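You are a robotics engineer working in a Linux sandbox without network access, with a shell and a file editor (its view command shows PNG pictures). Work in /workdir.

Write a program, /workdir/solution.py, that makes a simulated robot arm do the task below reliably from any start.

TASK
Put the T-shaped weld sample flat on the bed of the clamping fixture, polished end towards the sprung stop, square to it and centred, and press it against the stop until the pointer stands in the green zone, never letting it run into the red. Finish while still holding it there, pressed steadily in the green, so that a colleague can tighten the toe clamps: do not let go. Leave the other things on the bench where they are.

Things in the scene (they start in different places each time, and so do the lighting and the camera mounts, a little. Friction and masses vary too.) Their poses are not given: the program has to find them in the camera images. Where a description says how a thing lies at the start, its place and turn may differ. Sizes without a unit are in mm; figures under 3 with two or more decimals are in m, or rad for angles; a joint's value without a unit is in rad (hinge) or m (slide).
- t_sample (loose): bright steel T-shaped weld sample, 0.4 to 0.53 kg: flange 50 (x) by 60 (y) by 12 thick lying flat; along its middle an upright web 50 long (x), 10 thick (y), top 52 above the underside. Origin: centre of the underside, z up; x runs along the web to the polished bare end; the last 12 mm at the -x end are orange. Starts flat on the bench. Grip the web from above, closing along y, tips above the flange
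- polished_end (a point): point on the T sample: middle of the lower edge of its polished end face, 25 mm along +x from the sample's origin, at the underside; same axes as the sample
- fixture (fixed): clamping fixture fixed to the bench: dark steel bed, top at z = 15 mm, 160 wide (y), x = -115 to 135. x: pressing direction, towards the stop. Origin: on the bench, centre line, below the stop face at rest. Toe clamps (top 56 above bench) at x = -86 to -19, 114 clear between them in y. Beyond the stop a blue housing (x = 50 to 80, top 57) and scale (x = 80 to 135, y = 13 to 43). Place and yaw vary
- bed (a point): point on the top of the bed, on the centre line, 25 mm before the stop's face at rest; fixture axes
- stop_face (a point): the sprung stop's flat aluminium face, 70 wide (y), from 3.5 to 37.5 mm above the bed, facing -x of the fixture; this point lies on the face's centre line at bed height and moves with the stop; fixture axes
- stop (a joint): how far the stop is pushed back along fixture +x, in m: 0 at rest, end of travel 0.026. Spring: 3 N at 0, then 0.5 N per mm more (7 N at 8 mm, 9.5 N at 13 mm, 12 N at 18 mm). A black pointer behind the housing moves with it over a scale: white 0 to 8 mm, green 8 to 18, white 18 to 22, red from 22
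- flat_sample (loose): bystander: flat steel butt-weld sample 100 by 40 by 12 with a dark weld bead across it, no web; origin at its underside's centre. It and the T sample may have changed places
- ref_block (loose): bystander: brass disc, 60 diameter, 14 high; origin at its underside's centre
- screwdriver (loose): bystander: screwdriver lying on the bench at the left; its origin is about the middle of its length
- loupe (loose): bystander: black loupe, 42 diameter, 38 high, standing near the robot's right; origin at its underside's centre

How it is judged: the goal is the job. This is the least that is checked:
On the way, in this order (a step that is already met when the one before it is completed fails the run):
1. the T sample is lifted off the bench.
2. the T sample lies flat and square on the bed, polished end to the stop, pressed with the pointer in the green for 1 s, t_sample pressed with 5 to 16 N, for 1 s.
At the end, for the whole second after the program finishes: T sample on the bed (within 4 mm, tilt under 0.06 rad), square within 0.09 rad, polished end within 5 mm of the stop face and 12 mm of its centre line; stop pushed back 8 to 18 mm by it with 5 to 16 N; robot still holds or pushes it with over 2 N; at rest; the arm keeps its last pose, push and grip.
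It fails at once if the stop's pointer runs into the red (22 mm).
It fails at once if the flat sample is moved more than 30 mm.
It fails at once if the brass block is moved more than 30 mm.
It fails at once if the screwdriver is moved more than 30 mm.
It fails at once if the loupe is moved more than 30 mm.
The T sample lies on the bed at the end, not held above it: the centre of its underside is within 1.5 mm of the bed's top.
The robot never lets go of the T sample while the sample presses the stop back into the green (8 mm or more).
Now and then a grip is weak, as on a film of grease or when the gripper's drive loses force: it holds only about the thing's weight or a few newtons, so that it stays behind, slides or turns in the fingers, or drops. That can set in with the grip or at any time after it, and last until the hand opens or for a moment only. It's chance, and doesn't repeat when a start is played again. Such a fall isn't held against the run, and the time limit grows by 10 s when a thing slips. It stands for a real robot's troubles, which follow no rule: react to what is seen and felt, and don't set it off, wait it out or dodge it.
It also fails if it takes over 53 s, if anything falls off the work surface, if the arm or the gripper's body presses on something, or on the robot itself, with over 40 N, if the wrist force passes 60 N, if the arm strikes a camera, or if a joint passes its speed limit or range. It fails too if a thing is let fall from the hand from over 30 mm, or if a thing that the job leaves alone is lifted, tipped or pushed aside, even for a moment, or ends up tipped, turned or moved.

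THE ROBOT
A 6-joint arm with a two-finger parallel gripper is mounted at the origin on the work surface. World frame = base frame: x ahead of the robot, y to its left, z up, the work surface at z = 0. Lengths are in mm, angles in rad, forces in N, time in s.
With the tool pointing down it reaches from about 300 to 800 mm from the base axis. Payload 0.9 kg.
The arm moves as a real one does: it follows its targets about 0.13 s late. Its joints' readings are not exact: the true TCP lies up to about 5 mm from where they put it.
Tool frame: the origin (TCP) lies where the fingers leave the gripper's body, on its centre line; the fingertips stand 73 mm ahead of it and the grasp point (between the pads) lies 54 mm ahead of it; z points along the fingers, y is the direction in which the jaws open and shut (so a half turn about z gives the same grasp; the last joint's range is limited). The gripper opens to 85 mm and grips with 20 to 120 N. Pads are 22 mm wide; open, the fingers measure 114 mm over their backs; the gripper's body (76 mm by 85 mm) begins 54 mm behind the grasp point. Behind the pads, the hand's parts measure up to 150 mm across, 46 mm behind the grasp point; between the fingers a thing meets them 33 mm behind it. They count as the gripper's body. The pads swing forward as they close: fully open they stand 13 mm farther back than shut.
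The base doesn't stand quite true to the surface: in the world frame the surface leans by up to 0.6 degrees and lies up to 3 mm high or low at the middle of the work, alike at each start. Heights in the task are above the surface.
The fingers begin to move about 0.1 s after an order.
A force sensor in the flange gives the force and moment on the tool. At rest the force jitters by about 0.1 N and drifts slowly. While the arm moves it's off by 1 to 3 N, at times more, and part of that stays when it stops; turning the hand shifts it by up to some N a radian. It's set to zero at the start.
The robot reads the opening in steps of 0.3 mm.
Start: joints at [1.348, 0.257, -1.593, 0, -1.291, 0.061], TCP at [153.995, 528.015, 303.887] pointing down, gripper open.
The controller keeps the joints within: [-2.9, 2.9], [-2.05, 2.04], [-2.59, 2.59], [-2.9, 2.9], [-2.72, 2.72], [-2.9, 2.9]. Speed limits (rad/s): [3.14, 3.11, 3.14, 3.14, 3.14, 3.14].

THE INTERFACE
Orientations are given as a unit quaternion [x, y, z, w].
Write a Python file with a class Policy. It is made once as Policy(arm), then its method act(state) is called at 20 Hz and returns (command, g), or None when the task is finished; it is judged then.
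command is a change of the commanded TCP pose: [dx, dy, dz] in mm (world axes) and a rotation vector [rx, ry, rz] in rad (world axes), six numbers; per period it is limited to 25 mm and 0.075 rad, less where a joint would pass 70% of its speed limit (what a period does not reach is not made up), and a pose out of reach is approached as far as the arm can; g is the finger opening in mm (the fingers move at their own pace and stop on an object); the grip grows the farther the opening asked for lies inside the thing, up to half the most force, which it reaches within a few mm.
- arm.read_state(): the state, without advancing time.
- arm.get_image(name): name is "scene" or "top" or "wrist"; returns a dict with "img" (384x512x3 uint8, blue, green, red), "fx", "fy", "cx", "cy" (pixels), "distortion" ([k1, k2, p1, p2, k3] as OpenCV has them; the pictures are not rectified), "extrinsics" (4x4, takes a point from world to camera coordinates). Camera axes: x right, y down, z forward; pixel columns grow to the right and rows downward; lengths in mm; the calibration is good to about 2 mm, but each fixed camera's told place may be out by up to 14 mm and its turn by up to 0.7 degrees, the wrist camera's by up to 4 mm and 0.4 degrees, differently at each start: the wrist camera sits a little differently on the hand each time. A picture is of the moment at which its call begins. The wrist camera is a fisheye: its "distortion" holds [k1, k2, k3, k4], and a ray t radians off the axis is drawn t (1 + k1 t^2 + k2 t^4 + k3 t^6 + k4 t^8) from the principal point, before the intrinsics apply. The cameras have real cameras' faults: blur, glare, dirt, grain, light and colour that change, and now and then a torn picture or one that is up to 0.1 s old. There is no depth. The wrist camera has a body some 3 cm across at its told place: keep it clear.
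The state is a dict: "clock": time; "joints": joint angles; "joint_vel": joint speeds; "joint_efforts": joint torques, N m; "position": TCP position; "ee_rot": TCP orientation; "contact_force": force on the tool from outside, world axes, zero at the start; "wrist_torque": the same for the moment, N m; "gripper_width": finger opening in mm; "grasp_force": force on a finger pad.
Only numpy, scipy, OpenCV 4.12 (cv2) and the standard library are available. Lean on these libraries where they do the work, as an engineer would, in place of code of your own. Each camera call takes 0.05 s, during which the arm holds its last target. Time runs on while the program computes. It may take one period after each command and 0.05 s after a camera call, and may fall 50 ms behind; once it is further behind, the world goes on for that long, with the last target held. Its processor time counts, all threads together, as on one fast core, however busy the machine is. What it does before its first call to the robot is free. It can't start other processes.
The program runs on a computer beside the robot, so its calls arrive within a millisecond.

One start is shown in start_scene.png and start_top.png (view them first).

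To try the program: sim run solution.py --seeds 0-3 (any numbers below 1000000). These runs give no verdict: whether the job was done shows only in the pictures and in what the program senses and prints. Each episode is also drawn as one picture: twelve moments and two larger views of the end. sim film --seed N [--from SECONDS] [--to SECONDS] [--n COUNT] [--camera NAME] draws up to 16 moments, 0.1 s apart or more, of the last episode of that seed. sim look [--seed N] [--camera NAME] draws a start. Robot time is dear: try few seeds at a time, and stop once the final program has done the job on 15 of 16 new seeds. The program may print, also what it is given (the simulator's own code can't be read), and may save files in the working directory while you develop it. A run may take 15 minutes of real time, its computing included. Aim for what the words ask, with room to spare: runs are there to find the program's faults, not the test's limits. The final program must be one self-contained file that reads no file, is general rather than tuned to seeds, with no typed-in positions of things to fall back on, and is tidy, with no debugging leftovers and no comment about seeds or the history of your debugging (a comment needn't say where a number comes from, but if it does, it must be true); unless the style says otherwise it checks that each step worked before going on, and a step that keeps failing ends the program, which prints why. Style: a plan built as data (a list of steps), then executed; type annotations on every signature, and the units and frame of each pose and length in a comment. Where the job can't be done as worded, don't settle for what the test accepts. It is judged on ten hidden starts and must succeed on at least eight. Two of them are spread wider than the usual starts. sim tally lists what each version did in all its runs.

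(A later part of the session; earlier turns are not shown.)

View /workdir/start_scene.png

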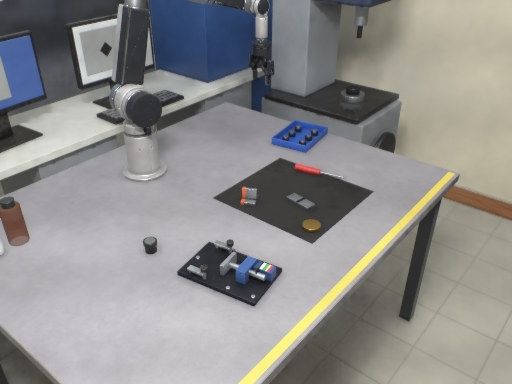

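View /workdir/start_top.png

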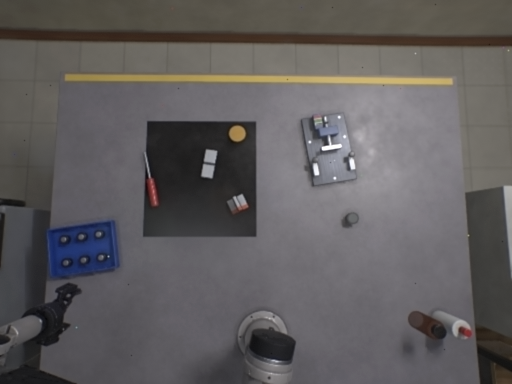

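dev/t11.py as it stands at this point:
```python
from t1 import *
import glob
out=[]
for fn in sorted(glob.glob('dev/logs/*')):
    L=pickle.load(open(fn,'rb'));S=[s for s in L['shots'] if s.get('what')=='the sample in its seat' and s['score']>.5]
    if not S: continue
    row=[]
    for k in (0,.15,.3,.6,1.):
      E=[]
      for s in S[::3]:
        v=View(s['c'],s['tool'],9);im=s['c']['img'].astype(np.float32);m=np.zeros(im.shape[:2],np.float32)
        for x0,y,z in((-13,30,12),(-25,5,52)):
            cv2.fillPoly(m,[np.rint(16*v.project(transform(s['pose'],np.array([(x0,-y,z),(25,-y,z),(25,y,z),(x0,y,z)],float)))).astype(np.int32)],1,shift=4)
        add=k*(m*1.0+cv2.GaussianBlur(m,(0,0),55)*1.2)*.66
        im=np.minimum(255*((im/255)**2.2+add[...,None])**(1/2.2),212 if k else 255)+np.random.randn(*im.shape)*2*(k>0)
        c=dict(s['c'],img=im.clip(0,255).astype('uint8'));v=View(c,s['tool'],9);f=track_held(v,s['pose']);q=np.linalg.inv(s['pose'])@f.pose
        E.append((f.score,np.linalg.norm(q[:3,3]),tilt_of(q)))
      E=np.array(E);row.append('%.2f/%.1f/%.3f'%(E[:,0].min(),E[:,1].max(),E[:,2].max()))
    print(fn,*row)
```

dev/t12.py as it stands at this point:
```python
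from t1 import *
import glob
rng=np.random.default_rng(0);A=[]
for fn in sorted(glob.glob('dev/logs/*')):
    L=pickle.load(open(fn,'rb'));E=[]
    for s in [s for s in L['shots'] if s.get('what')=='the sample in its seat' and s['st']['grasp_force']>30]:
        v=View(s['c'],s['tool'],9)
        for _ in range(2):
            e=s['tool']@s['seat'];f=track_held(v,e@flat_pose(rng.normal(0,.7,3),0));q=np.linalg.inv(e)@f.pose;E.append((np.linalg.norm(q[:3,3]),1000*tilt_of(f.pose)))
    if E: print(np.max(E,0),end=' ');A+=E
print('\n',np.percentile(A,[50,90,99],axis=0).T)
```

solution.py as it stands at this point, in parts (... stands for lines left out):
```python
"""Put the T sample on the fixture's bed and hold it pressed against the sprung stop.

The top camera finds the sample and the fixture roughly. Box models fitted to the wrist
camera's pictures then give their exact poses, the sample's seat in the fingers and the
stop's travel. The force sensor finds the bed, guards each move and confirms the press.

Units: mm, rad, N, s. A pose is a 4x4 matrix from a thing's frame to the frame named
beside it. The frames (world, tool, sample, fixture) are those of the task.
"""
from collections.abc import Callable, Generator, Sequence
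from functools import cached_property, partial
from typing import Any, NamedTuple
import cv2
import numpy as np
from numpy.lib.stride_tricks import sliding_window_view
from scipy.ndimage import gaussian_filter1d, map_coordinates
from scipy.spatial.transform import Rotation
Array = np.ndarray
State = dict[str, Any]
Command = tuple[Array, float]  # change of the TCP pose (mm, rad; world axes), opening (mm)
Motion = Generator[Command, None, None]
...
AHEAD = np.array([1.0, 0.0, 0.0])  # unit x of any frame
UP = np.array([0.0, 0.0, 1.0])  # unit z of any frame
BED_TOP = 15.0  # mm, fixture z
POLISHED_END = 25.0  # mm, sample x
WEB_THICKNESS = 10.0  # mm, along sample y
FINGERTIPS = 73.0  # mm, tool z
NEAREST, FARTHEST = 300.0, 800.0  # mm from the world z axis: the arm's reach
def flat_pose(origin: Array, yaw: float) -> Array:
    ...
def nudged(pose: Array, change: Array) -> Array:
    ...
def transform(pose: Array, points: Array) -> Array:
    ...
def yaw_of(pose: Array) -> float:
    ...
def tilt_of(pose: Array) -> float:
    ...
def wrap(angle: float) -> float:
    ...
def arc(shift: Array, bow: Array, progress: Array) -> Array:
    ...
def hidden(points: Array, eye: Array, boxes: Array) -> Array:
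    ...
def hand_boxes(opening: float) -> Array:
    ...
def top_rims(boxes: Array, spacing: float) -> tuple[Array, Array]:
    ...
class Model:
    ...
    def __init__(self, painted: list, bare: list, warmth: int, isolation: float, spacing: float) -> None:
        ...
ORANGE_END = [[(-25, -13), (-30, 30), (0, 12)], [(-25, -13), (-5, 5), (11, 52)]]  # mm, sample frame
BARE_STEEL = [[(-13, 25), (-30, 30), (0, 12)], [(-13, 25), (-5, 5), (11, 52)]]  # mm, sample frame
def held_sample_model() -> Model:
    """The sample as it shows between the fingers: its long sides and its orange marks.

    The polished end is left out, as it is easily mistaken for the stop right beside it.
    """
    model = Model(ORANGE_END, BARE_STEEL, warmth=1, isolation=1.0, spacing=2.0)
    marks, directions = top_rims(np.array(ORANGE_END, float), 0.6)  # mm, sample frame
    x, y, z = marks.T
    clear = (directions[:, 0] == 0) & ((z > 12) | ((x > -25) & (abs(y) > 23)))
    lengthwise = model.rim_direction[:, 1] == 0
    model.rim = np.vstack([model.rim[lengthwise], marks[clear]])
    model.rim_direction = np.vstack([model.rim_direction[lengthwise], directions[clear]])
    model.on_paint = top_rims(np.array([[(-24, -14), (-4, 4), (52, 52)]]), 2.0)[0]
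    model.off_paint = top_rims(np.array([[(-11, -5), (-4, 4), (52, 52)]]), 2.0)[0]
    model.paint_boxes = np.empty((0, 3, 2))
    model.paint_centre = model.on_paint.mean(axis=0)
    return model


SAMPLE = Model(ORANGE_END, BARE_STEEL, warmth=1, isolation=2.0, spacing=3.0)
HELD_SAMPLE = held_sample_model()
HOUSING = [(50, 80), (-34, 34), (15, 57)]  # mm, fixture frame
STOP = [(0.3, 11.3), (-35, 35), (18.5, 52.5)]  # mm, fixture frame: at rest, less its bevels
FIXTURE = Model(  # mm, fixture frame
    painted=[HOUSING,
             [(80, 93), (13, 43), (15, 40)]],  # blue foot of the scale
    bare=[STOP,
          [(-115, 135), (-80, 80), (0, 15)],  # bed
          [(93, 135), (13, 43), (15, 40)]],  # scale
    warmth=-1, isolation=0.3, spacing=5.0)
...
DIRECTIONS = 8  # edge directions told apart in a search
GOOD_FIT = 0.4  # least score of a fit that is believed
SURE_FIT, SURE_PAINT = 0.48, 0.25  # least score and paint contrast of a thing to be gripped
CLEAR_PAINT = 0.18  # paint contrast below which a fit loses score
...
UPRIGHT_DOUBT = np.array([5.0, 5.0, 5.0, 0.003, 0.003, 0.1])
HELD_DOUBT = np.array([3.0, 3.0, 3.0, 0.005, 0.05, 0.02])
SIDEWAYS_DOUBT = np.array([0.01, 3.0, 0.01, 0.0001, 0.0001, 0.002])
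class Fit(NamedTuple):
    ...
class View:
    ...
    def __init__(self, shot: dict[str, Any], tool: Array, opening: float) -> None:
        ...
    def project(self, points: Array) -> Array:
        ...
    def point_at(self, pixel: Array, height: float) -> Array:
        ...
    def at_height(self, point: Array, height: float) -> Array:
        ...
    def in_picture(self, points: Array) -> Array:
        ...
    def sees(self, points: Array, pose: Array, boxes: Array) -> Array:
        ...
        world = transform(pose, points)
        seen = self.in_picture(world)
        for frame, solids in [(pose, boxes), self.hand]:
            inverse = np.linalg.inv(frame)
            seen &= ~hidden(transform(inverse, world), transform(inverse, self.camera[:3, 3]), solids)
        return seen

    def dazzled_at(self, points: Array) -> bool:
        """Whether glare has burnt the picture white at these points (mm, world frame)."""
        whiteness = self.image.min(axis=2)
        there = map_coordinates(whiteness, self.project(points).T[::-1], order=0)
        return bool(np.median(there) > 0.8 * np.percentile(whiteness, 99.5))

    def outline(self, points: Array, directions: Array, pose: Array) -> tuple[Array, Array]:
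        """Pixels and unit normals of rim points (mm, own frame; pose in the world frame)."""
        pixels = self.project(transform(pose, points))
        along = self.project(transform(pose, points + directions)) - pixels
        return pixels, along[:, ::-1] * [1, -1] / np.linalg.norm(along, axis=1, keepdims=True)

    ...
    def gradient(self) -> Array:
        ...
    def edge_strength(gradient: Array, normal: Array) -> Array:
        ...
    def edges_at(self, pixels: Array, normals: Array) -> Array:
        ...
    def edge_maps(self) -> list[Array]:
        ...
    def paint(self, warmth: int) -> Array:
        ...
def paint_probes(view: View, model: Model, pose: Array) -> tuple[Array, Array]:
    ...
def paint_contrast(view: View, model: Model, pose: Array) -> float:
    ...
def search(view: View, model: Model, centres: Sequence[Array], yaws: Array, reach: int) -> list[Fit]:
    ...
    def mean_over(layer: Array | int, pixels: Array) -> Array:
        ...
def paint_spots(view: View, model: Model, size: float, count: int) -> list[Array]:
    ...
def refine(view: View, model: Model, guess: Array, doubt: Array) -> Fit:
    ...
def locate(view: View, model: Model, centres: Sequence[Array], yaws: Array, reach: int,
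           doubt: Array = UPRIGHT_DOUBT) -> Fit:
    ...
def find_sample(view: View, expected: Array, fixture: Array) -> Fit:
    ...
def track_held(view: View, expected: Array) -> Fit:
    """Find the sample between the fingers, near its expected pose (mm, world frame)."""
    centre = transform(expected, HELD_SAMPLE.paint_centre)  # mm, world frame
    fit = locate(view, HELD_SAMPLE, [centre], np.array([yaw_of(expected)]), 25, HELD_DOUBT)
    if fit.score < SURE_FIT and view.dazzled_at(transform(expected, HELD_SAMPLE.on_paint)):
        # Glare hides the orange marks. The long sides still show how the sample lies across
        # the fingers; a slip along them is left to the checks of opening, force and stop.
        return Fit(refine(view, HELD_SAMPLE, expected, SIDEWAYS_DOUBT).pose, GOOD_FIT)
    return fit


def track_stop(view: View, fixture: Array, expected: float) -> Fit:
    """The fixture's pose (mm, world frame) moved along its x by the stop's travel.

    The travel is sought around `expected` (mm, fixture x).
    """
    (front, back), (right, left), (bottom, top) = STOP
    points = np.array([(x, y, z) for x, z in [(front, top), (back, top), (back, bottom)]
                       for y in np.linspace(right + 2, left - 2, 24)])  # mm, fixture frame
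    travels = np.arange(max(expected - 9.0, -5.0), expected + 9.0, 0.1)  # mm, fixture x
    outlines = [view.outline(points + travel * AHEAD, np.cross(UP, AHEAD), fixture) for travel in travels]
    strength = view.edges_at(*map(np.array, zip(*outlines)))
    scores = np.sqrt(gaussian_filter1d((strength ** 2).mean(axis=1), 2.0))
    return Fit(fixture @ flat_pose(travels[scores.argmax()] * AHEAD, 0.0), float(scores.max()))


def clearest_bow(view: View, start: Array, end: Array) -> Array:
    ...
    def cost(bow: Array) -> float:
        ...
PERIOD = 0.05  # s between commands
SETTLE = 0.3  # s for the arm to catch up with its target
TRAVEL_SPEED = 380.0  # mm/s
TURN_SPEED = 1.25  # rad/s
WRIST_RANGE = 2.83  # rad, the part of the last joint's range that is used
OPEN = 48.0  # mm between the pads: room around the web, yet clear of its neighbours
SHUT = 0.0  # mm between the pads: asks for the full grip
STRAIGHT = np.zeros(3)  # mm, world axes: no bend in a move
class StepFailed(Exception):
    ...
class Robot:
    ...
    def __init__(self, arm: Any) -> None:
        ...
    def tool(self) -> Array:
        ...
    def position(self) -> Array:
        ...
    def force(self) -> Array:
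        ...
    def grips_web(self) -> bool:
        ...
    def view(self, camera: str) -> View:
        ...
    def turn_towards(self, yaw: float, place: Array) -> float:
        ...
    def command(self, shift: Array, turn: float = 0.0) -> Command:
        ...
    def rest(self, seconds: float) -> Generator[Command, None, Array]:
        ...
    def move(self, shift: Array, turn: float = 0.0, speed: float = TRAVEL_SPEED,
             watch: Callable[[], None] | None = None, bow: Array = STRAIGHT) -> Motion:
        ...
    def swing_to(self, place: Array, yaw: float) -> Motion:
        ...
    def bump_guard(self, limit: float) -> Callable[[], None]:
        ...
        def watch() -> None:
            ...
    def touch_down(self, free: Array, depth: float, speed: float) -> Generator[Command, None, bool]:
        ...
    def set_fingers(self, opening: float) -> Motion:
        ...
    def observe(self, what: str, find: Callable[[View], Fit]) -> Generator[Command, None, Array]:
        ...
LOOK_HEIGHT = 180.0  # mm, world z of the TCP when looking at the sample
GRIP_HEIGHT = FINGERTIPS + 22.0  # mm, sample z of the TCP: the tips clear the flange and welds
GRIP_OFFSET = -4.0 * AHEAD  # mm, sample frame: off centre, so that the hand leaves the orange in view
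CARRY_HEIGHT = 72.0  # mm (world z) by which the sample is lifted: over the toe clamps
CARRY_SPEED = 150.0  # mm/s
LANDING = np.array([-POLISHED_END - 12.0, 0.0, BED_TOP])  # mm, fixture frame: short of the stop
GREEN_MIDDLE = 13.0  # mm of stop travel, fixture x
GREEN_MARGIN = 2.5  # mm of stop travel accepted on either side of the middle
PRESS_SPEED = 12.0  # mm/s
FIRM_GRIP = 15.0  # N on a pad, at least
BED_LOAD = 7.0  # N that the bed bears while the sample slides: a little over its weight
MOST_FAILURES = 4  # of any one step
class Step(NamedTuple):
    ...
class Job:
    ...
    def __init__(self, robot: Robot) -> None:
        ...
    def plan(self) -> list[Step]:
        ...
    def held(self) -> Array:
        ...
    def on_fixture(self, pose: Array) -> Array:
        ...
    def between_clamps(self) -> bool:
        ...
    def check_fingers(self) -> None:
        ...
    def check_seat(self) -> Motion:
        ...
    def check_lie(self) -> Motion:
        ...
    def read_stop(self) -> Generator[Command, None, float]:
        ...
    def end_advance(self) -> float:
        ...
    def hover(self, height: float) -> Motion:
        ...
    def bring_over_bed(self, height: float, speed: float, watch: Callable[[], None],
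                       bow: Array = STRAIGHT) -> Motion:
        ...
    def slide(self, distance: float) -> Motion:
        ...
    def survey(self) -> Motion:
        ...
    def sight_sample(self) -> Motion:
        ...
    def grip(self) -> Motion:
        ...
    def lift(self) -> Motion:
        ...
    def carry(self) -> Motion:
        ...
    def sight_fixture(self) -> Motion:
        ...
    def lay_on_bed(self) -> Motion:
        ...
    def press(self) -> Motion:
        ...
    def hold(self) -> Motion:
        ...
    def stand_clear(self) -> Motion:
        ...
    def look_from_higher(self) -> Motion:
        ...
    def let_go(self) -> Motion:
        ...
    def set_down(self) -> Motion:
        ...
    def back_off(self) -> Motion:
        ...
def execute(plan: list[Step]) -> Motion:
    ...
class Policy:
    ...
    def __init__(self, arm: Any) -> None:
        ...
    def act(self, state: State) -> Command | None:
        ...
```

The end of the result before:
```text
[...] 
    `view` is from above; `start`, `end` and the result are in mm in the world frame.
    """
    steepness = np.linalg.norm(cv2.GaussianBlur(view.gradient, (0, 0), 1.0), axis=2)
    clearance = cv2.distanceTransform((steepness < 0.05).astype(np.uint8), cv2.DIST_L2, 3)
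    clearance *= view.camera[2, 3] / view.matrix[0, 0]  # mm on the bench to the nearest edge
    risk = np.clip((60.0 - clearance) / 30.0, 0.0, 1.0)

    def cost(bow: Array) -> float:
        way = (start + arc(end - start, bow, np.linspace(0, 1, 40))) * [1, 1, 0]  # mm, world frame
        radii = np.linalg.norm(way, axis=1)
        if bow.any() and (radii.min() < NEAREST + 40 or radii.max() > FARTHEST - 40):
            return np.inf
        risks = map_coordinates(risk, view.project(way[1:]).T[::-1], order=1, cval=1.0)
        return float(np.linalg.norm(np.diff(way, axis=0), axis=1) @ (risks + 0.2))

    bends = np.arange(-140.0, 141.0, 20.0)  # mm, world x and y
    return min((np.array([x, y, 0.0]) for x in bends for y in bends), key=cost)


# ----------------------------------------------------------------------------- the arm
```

```bash
cd /workdir; python3 - <<'E'
s=open('solution.py').read()
def rep(a,b):
    global s
    assert s.count(a)==1,(s.count(a),a); s=s.replace(a,b)
a=s.index("    def dazzled_at"); b=s.index("    def outline")
s=s[:a]+'''    def dazzled_at(self, point: Array) -> bool:
        """Whether glare burns the picture white at `point` (mm, world frame) and veils all near it."""
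        whiteness = self.image.min(axis=2)
        whiteness /= np.percentile(whiteness, 99.5)
        pixel = tuple(self.project(point[None])[0])
        core, veil = (cv2.getRectSubPix(whiteness, (size, size), pixel) for size in (15, 61))
        return bool(np.median(core) > 0.8 and np.percentile(veil, 25) > 0.3)

'''+s[b:]
rep("view.dazzled_at(transform(expected, HELD_SAMPLE.on_paint))","view.dazzled_at(centre)")
rep("np.arange(max(expected - 9.0, -5.0), expected","np.arange(-5.0, expected")
rep("The travel is sought around `expected`","The travel is sought from rest to somewhat beyond `expected`")
rep("guards each move","guards the descents")
open('solution.py','w').write(s)
t=open('dev/t12.py').read()
v='''
m=HELD_SAMPLE;L=m.rim_direction[:,1]==0;k=sys.argv[1]
if 'r' in k: keep=L|(m.rim[:,0]>-24.9);m.rim=m.rim[keep];m.rim_direction=m.rim_direction[keep]
if 'f' in k: m.rim=np.vstack([m.rim,[(25,y,52) for y in np.linspace(-4.5,4.5,17)]]);m.rim_direction=np.vstack([m.rim_direction,[(0,1,0)]*17])
'''
open('dev/t14.py','w').write(t.replace("import glob","import glob"+v))
E
export OMP_NUM_THREADS=1; for k in r f rf; do python3 dev/t14.py $k > dev/$k.txt & done; python3 dev/t11.py; wait; tail dev/{r,f,rf}.txt
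```

```text
dev/logs/1872.pkl 0.64/0.6/0.013 0.66/1.8/0.018 0.43/2.0/0.020 0.40/2.3/0.016 0.40/0.2/0.000
dev/logs/4367.pkl 0.69/0.5/0.008 0.69/1.7/0.016 0.67/1.7/0.017 0.40/2.0/0.026 0.40/0.1/0.000
dev/logs/50223.pkl 0.62/0.6/0.004 0.67/1.3/0.015 0.67/2.2/0.024 0.63/2.7/0.027 0.40/0.2/0.000
dev/logs/63554.pkl 0.70/0.3/0.003 0.71/1.0/0.012 0.65/1.5/0.016 0.60/2.2/0.022 0.40/0.1/0.000
dev/logs/72719.pkl 0.70/0.4/0.006 0.68/1.3/0.017 0.67/1.7/0.020 0.62/2.1/0.025 0.40/0.1/0.000
dev/logs/73390.pkl 0.62/2.5/0.062 0.67/0.8/0.010 0.66/1.2/0.010 0.40/2.2/0.024 0.40/0.1/0.000
dev/logs/73646.pkl 0.67/0.3/0.006 0.67/0.8/0.015 0.66/1.2/0.021 0.40/0.2/0.000 0.40/0.2/0.000
dev/logs/75132.pkl 0.72/1.9/0.040 0.65/1.9/0.038 0.66/1.8/0.016 0.63/1.8/0.015 0.40/0.1/0.000
dev/logs/79046.pkl 0.62/0.7/0.022 0.64/1.4/0.018 0.62/1.7/0.019 0.62/2.0/0.019 0.40/0.2/0.000
dev/logs/94949.pkl 0.66/0.4/0.004 0.64/1.2/0.015 0.62/1.6/0.018 0.52/2.0/0.024 0.40/0.1/0.000
==> dev/r.txt <==
[ 0.97 15.87] [ 0.95 10.92] [ 2.69 30.88] [1.72 8.15] [0.55 9.18] [ 2.67 37.12] [ 1.46 19.56] [ 1.53 24.94] [0.7  9.08] [ 1.44 23.37] 
 [[ 0.58  1.95  2.66]
 [ 7.64 23.32 34.02]]

==> dev/f.txt <==
[ 1.55 32.32] [ 2.29 24.53] [ 1.55 11.96] [ 1.37 20.62] [ 1.7  19.93] [ 3.07 18.2 ] [ 0.82 29.05] [ 2.47 17.7 ] [ 1.71 17.81] [ 1.3 22.7] 
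 [[ 0.73  1.71  3.02]
 [11.92 21.22 29.04]]

==> dev/rf.txt <==
[ 1.56 28.61] [ 1.32 24.93] [ 1.33 12.51] [ 1.19 21.47] [ 0.96 20.45] [ 2.94 10.55] [ 1.01 23.93] [ 1.53 17.67] [ 1.23 18.  ] [ 1.02 22.4 ] 
 [[ 0.69  1.36  2.9 ]
 [11.91 22.06 26.24]]
```

```bash
cd /workdir; python3 - <<'E'
s=open('solution.py').read()
def rep(a,b):
    global s
    assert s.count(a)==1,(s.count(a),a); s=s.replace(a,b)
rep('''its long sides and its orange marks.

    The polished end is left out, as it is easily mistaken for the stop right beside it.''','''its long sides and where the bare steel ends.

    The flange's polished end is left out, as it is easily mistaken for the stop beside it.''')
rep("top_rims(np.array(ORANGE_END, float), 0.6)","top_rims(np.array(BARE_STEEL, float), 0.6)")
rep("((x > -25) & (abs(y) > 23))","((x < 0) & (abs(y) > 23))")
open('solution.py','w').write(s)
E
OMP_NUM_THREADS=1 python3 dev/t12.py; sim run solution.py --seeds 2000,2003
```

```text
[ 1.55 28.96] [ 1.33 24.58] [ 1.31 12.59] [ 1.19 21.44] [ 0.95 20.25] [ 2.95 10.32] [ 1.01 24.06] [ 1.54 18.18] [ 1.19 18.21] [ 1.03 22.47] 
 [[ 0.68  1.36  2.9 ]
 [12.28 22.06 26.19]]
seed 2000: ran (26.58 s, 1.18 s of it while the program computed)
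  peaks (forces smoothed over 0.04 s; joint_speed as a share of its limit): {'wrist_N': 14.52, 'joint_speed': 0.24}
  printed:
    Holding the sample against the stop: 12.3 mm, 10.1 N.
seed 2003: ran (24.46 s, 1.26 s of it while the program computed)
  peaks (forces smoothed over 0.04 s; joint_speed as a share of its limit): {'wrist_N': 15.08, 'joint_speed': 0.23}
  printed:
    Holding the sample against the stop: 12.4 mm, 10.8 N.
seed 2000 drawn, picture: /workdir/pics/film_36_2000.png
seed 2003 drawn, picture: /workdir/pics/film_36_2003.png
2 run
```

```bash
cd /workdir; sim run solution.py --seeds 3000-3007
```

```text
seed 3000: ran (24.98 s, 1.23 s of it while the program computed)
  peaks (forces smoothed over 0.04 s; joint_speed as a share of its limit): {'wrist_N': 13.87, 'joint_speed': 0.56}
  printed:
    Holding the sample against the stop: 12.2 mm, 11.4 N.
seed 3001: ran (24.12 s, 1.02 s of it while the program computed)
  peaks (forces smoothed over 0.04 s; joint_speed as a share of its limit): {'wrist_N': 14.37, 'joint_speed': 0.21}
  printed:
    Holding the sample against the stop: 12.4 mm, 11.8 N.
seed 3002: ran (28.62 s, 3.27 s of it while the program computed)
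  peaks (forces smoothed over 0.04 s; joint_speed as a share of its limit): {'wrist_N': 15.57, 'joint_speed': 0.25}
  printed:
    Holding the sample against the stop: 12.2 mm, 11.0 N.
seed 3003: ran (26.22 s, 1.18 s of it while the program computed)
  peaks (forces smoothed over 0.04 s; joint_speed as a share of its limit): {'wrist_N': 17.29, 'joint_speed': 0.46}
  printed:
    Holding the sample against the stop: 12.6 mm, 11.9 N.
seed 3004: ran (24.37 s, 1.22 s of it while the program computed)
  peaks (forces smoothed over 0.04 s; joint_speed as a share of its limit): {'wrist_N': 13.38, 'joint_speed': 0.55}
  printed:
    Holding the sample against the stop: 12.2 mm, 11.1 N.
seed 3005: ran (22.92 s, 0.97 s of it while the program computed)
  peaks (forces smoothed over 0.04 s; joint_speed as a share of its limit): {'wrist_N': 14.83, 'joint_speed': 0.22}
  printed:
    Holding the sample against the stop: 12.3 mm, 11.3 N.
seed 3006: ran (26.2 s, 1.2 s of it while the program computed)
  peaks (forces smoothed over 0.04 s; joint_speed as a share of its limit): {'wrist_N': 15.73, 'joint_speed': 0.43}
  printed:
    Holding the sample against the stop: 12.2 mm, 10.6 N.
seed 3007: ran (23.72 s, 1.07 s of it while the program computed)
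  peaks (forces smoothed over 0.04 s; joint_speed as a share of its limit): {'wrist_N': 15.69, 'joint_speed': 0.36}
  printed:
    Holding the sample against the stop: 12.6 mm, 10.2 N.
seed 3000 drawn, picture: /workdir/pics/film_44_3000.png
seed 3001 drawn, picture: /workdir/pics/film_44_3001.png
seed 3002 drawn, picture: /workdir/pics/film_44_3002.png
seed 3003 drawn, picture: /workdir/pics/film_44_3003.png
seed 3004 drawn, picture: /workdir/pics/film_44_3004.png
seed 3005 drawn, picture: /workdir/pics/film_44_3005.png
seed 3006 drawn, picture: /workdir/pics/film_44_3006.png
seed 3007 drawn, picture: /workdir/pics/film_44_3007.png
8 run
```

```bash
cd /workdir; sim run solution.py --seeds 3008-3015; python3 -c "
import cv2,numpy as np,glob
F=[cv2.imread(glob.glob(f'pics/film_*_{i}.png')[0]) for i in range(3000,3016)]
im=[np.hstack([f[675:1125,130:450],np.vstack([f[:225,90:270],f[450:675,990:1170]])]) for f in F]
cv2.imwrite('dev/m.png',np.vstack([np.hstack(im[i:i+4]) for i in range(0,16,4)]))"; sim tally
```

View /workdir/dev/m.png

```text
seed 3008: ran (24.17 s, 1.02 s of it while the program computed)
  peaks (forces smoothed over 0.04 s; joint_speed as a share of its limit): {'wrist_N': 13.01, 'joint_speed': 0.21}
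  printed:
    Holding the sample against the stop: 12.4 mm, 12.1 N.
seed 3009: ran (25.01 s, 0.76 s of it while the program computed)
  peaks (forces smoothed over 0.04 s; joint_speed as a share of its limit): {'wrist_N': 13.98, 'joint_speed': 0.57}
  printed:
    Holding the sample against the stop: 12.1 mm, 11.0 N.
seed 3010: ran (24.23 s, 1.18 s of it while the program computed)
  peaks (forces smoothed over 0.04 s; joint_speed as a share of its limit): {'wrist_N': 14.33, 'joint_speed': 0.23}
  printed:
    Holding the sample against the stop: 12.2 mm, 11.4 N.
seed 3011: ran (33.2 s, 1.35 s of it while the program computed)
  peaks (forces smoothed over 0.04 s; joint_speed as a share of its limit): {'wrist_N': 13.84, 'joint_speed': 0.38}
  printed:
    Step 'lift' failed: the sample slipped by 9.3 mm and 0.00 rad.
    Holding the sample against the stop: 12.1 mm, 10.3 N.
seed 3012: ran (26.21 s, 1.01 s of it while the program computed)
  peaks (forces smoothed over 0.04 s; joint_speed as a share of its limit): {'wrist_N': 13.94, 'joint_speed': 0.38}
  printed:
    Holding the sample against the stop: 12.7 mm, 11.5 N.
seed 3013: ran (22.99 s, 0.99 s of it while the program computed)
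  peaks (forces smoothed over 0.04 s; joint_speed as a share of its limit): {'wrist_N': 18.37, 'joint_speed': 0.23}
  printed:
    Holding the sample against the stop: 12.3 mm, 10.7 N.
seed 3014: ran (27.88 s, 1.53 s of it while the program computed)
  peaks (forces smoothed over 0.04 s; joint_speed as a share of its limit): {'wrist_N': 12.33, 'joint_speed': 0.35}
  printed:
    Step 'sight fixture' failed: the wrist camera cannot make out the fixture.
    Holding the sample against the stop: 12.5 mm, 11.8 N.
seed 3015: ran (25.11 s, 1.16 s of it while the program computed)
  peaks (forces smoothed over 0.04 s; joint_speed as a share of its limit): {'wrist_N': 14.67, 'joint_speed': 0.28}
  printed:
    Holding the sample against the stop: 12.2 mm, 11.5 N.
seed 3008 drawn, picture: /workdir/pics/film_52_3008.png
seed 3009 drawn, picture: /workdir/pics/film_52_3009.png
seed 3010 drawn, picture: /workdir/pics/film_52_3010.png
seed 3011 drawn, picture: /workdir/pics/film_52_3011.png
seed 3012 drawn, picture: /workdir/pics/film_52_3012.png
seed 3013 drawn, picture: /workdir/pics/film_52_3013.png
seed 3014 drawn, picture: /workdir/pics/film_52_3014.png
seed 3015 drawn, picture: /workdir/pics/film_52_3015.png
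8 run
versions 1-4: 5 runs
version 5, dev/logged.py: 4 runs, on seeds 5,8,10,15; peak wrist force 15 N, highest fall 0 mm, largest shift of a thing to be left alone 0 mm
version 6, dev/logged.py: 1 runs, on seeds 8; peak wrist force 14 N, highest fall 10 mm, largest shift of a thing to be left alone 0 mm
version 7, dev/logged.py: 1 runs, on seeds 12; peak wrist force 13 N, highest fall 0 mm, largest shift of a thing to be left alone 0 mm
version 8, dev/logged.py: 1 runs, on seeds 16; peak wrist force 38 N, highest fall 51 mm, largest shift of a thing to be left alone 0 mm
version 9, dev/logged.py: 1 runs, on seeds 16; peak wrist force 10 N, highest fall 49 mm, largest shift of a thing to be left alone 0 mm
version 10, dev/logged.py: 1 runs, on seeds 20; peak wrist force 42 N, highest fall 59 mm, largest shift of a thing to be left alone 0 mm
version 11, dev/logged.py: 1 runs, on seeds 16; peak wrist force 14 N, highest fall 49 mm, largest shift of a thing to be left alone 0 mm
version 12, solution.py: 8 runs, on seeds 1000-1007; peak wrist force 16 N, highest fall 0 mm, largest shift of a thing to be left alone 0 mm
version 13, dev/logged.py: 1 runs, on seeds 1006; peak wrist force 15 N, highest fall 0 mm, largest shift of a thing to be left alone 0 mm
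version 14, solution.py: 8 runs, on seeds 2000-2007; peak wrist force 18 N, highest fall 0 mm, largest shift of a thing to be left alone 0 mm
version 15, dev/logged.py: 2 runs, on seeds 2000,2003; peak wrist force 2 N, highest fall 0 mm, largest shift of a thing to be left alone 0 mm
version 16, solution.py as it stands: 18 runs, on seeds 2000,2003,3000-3015; peak wrist force 18 N, highest fall 0 mm, largest shift of a thing to be left alone 0 mm
```

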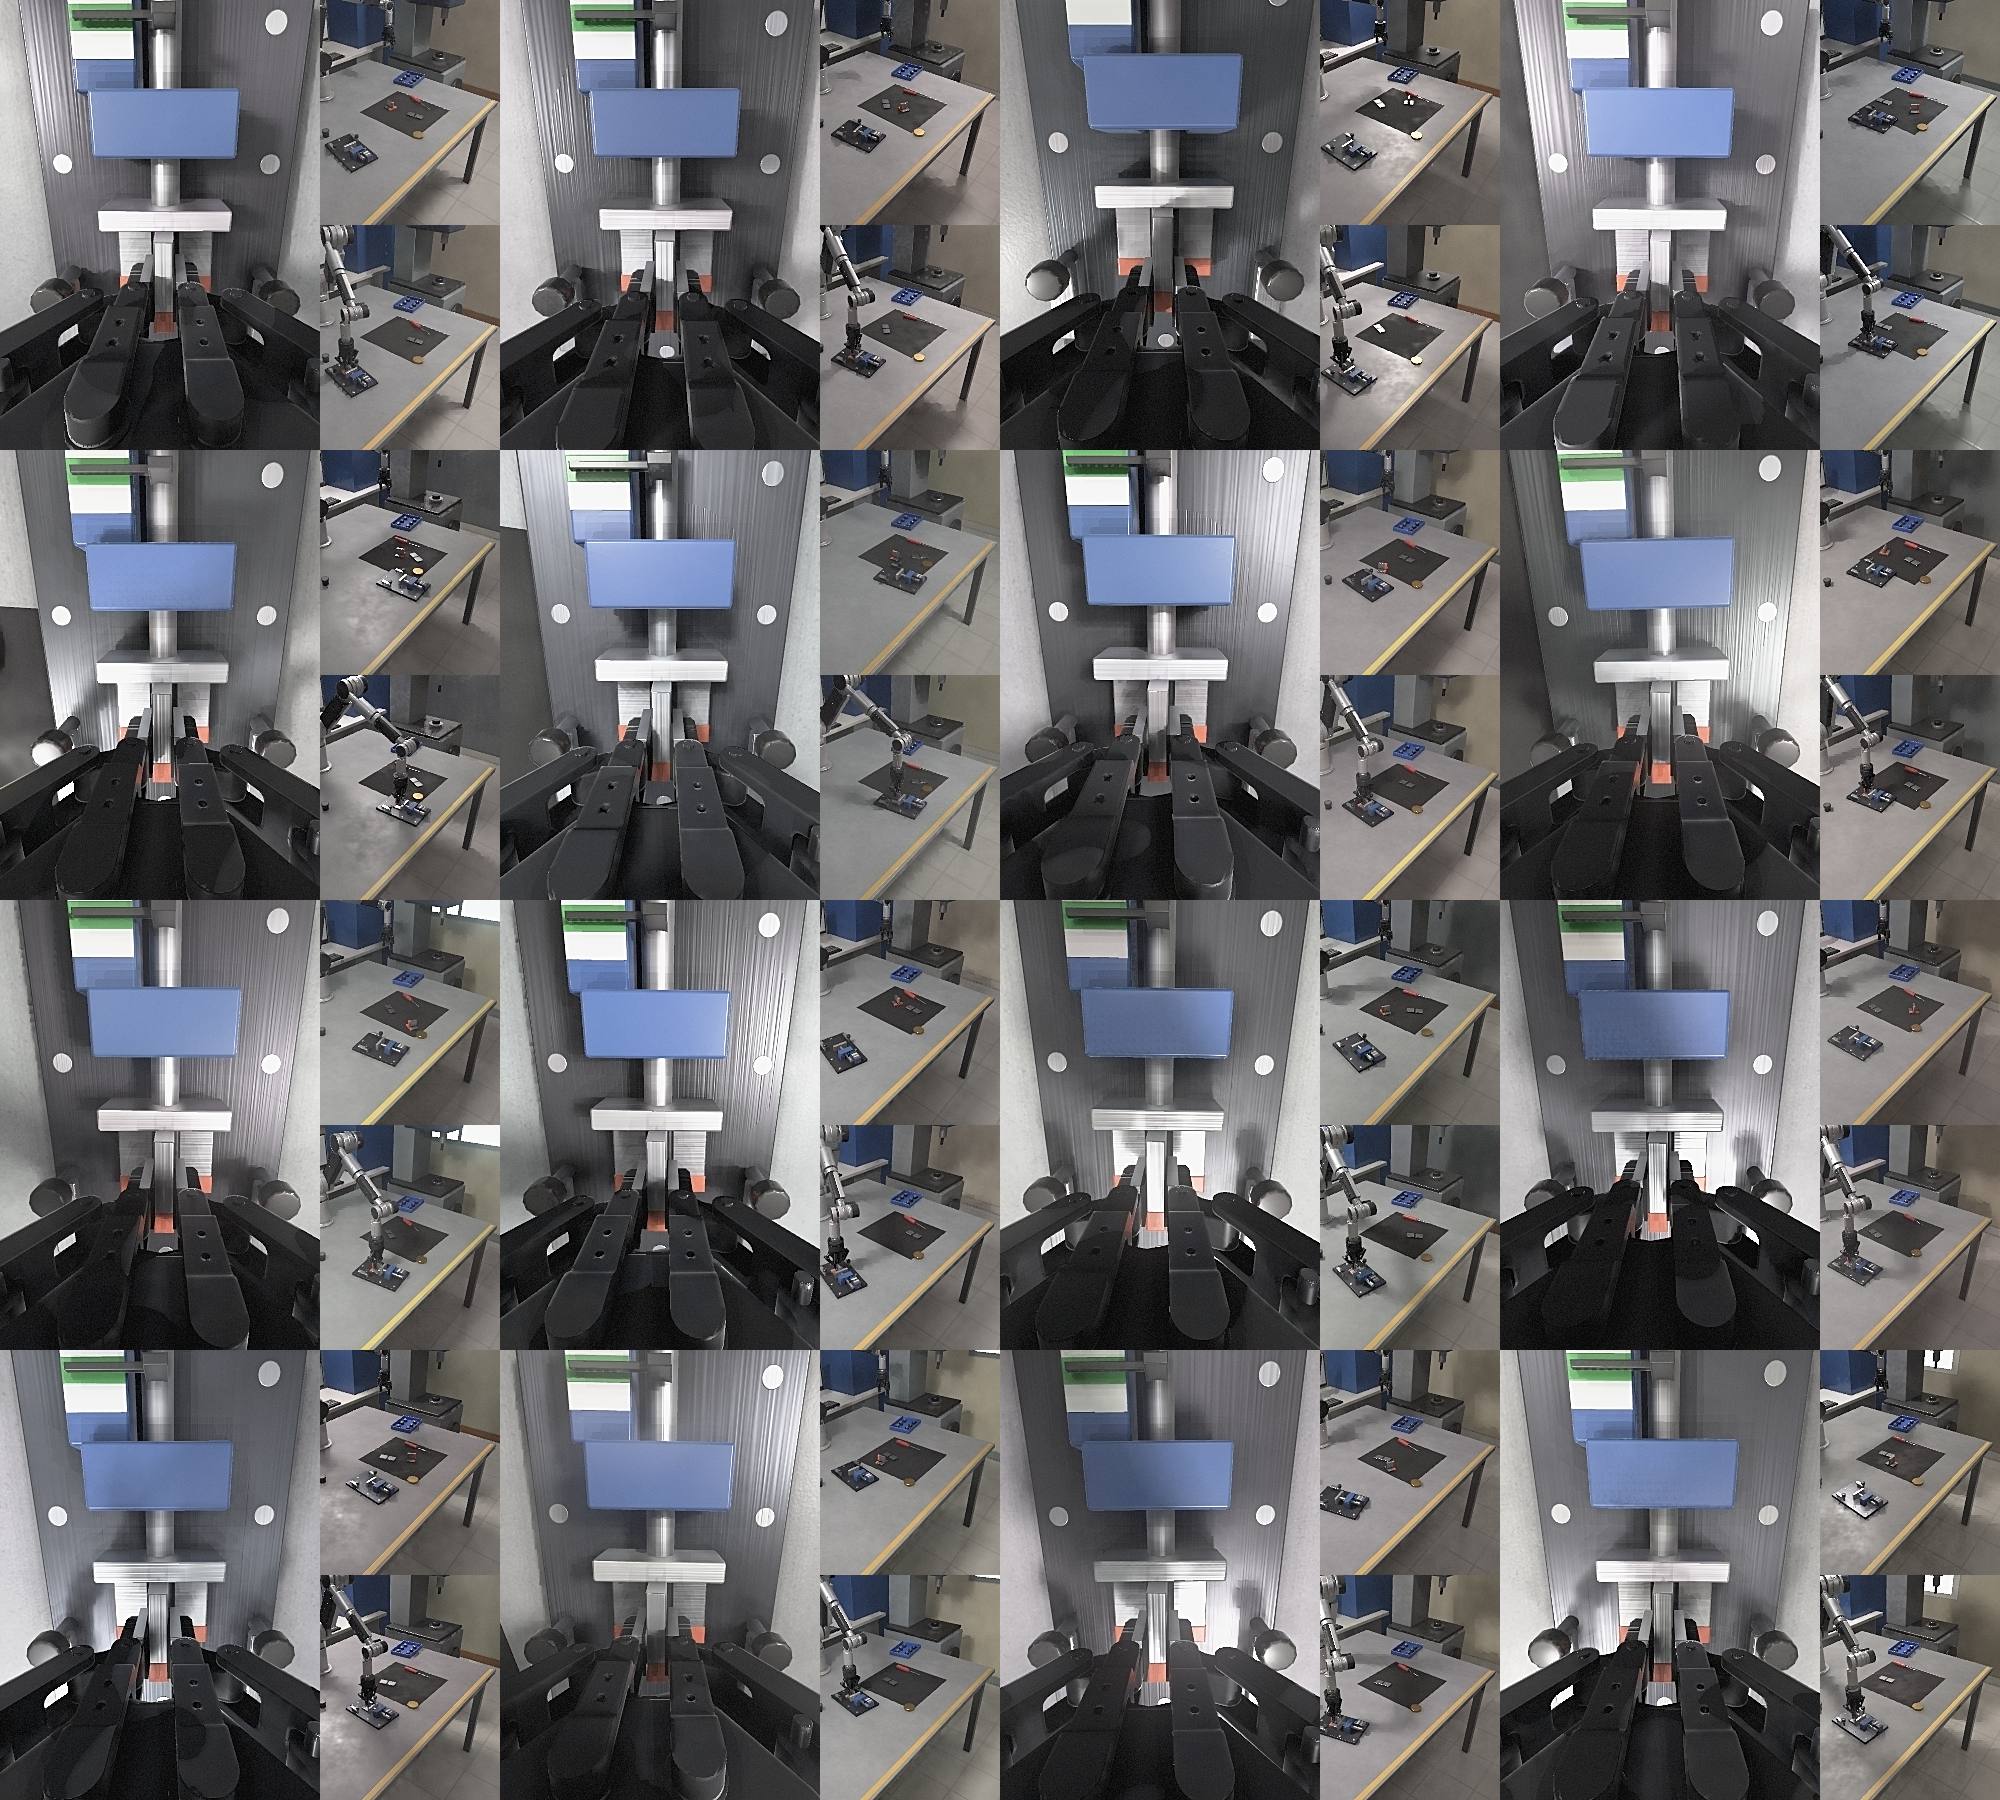

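```bash
cd /workdir; cp $(sim film --seed 3002 --from 2.5 --to 28.5 --n 16 --camera wrist | grep -o '/workdir.*png') dev/o.png; f=$(sim film --seed 3002 --from 28.4 --to 28.6 --n 1 --camera scene | grep -o '/workdir.*png'); cp $f dev/n.png; grep -nE "seed|open\(|pickle|import os" solution.py; rm -rf __pycache__
```

View /workdir/dev/o.png

View /workdir/dev/n.png

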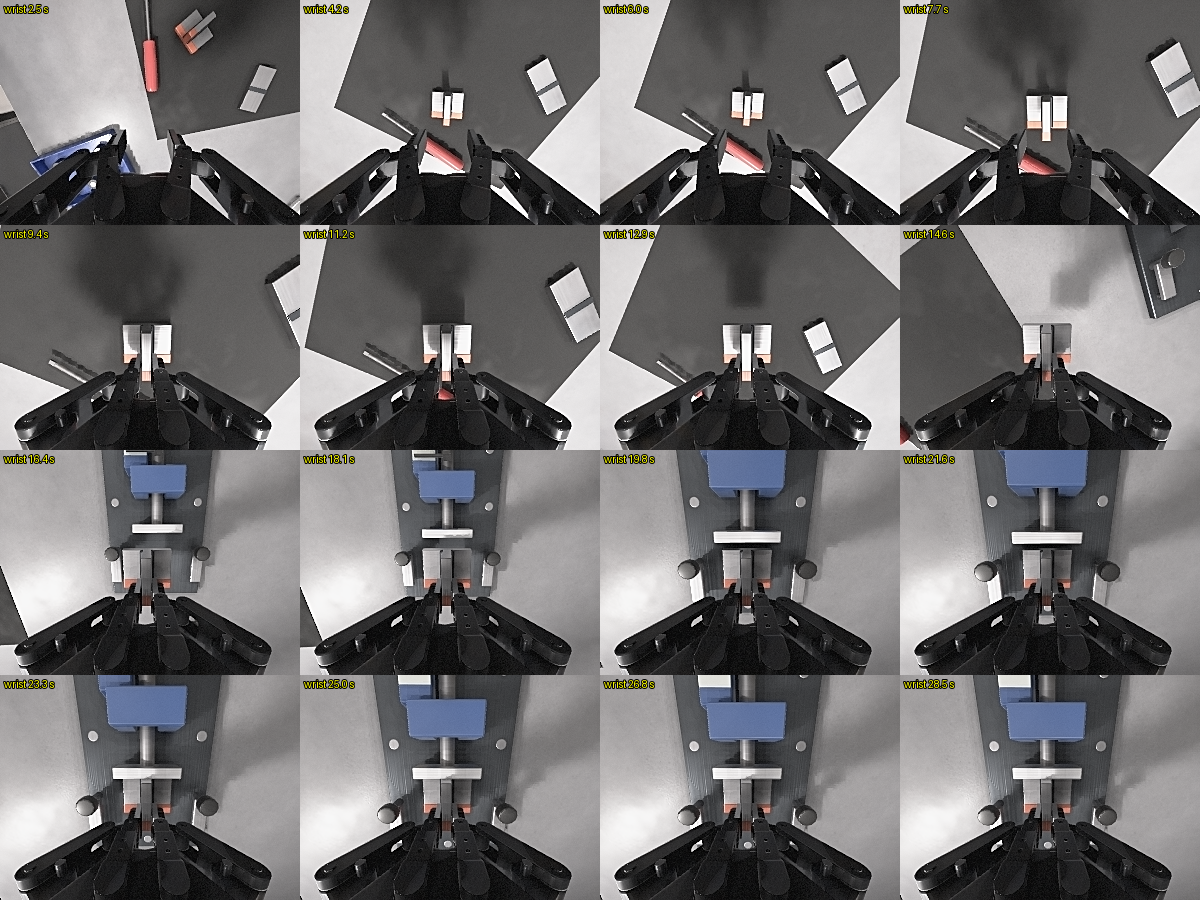

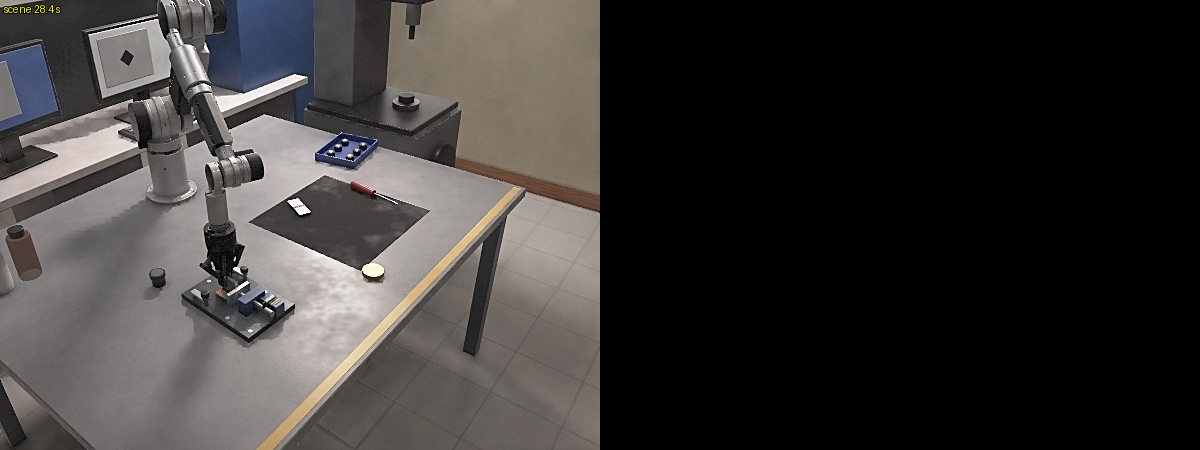

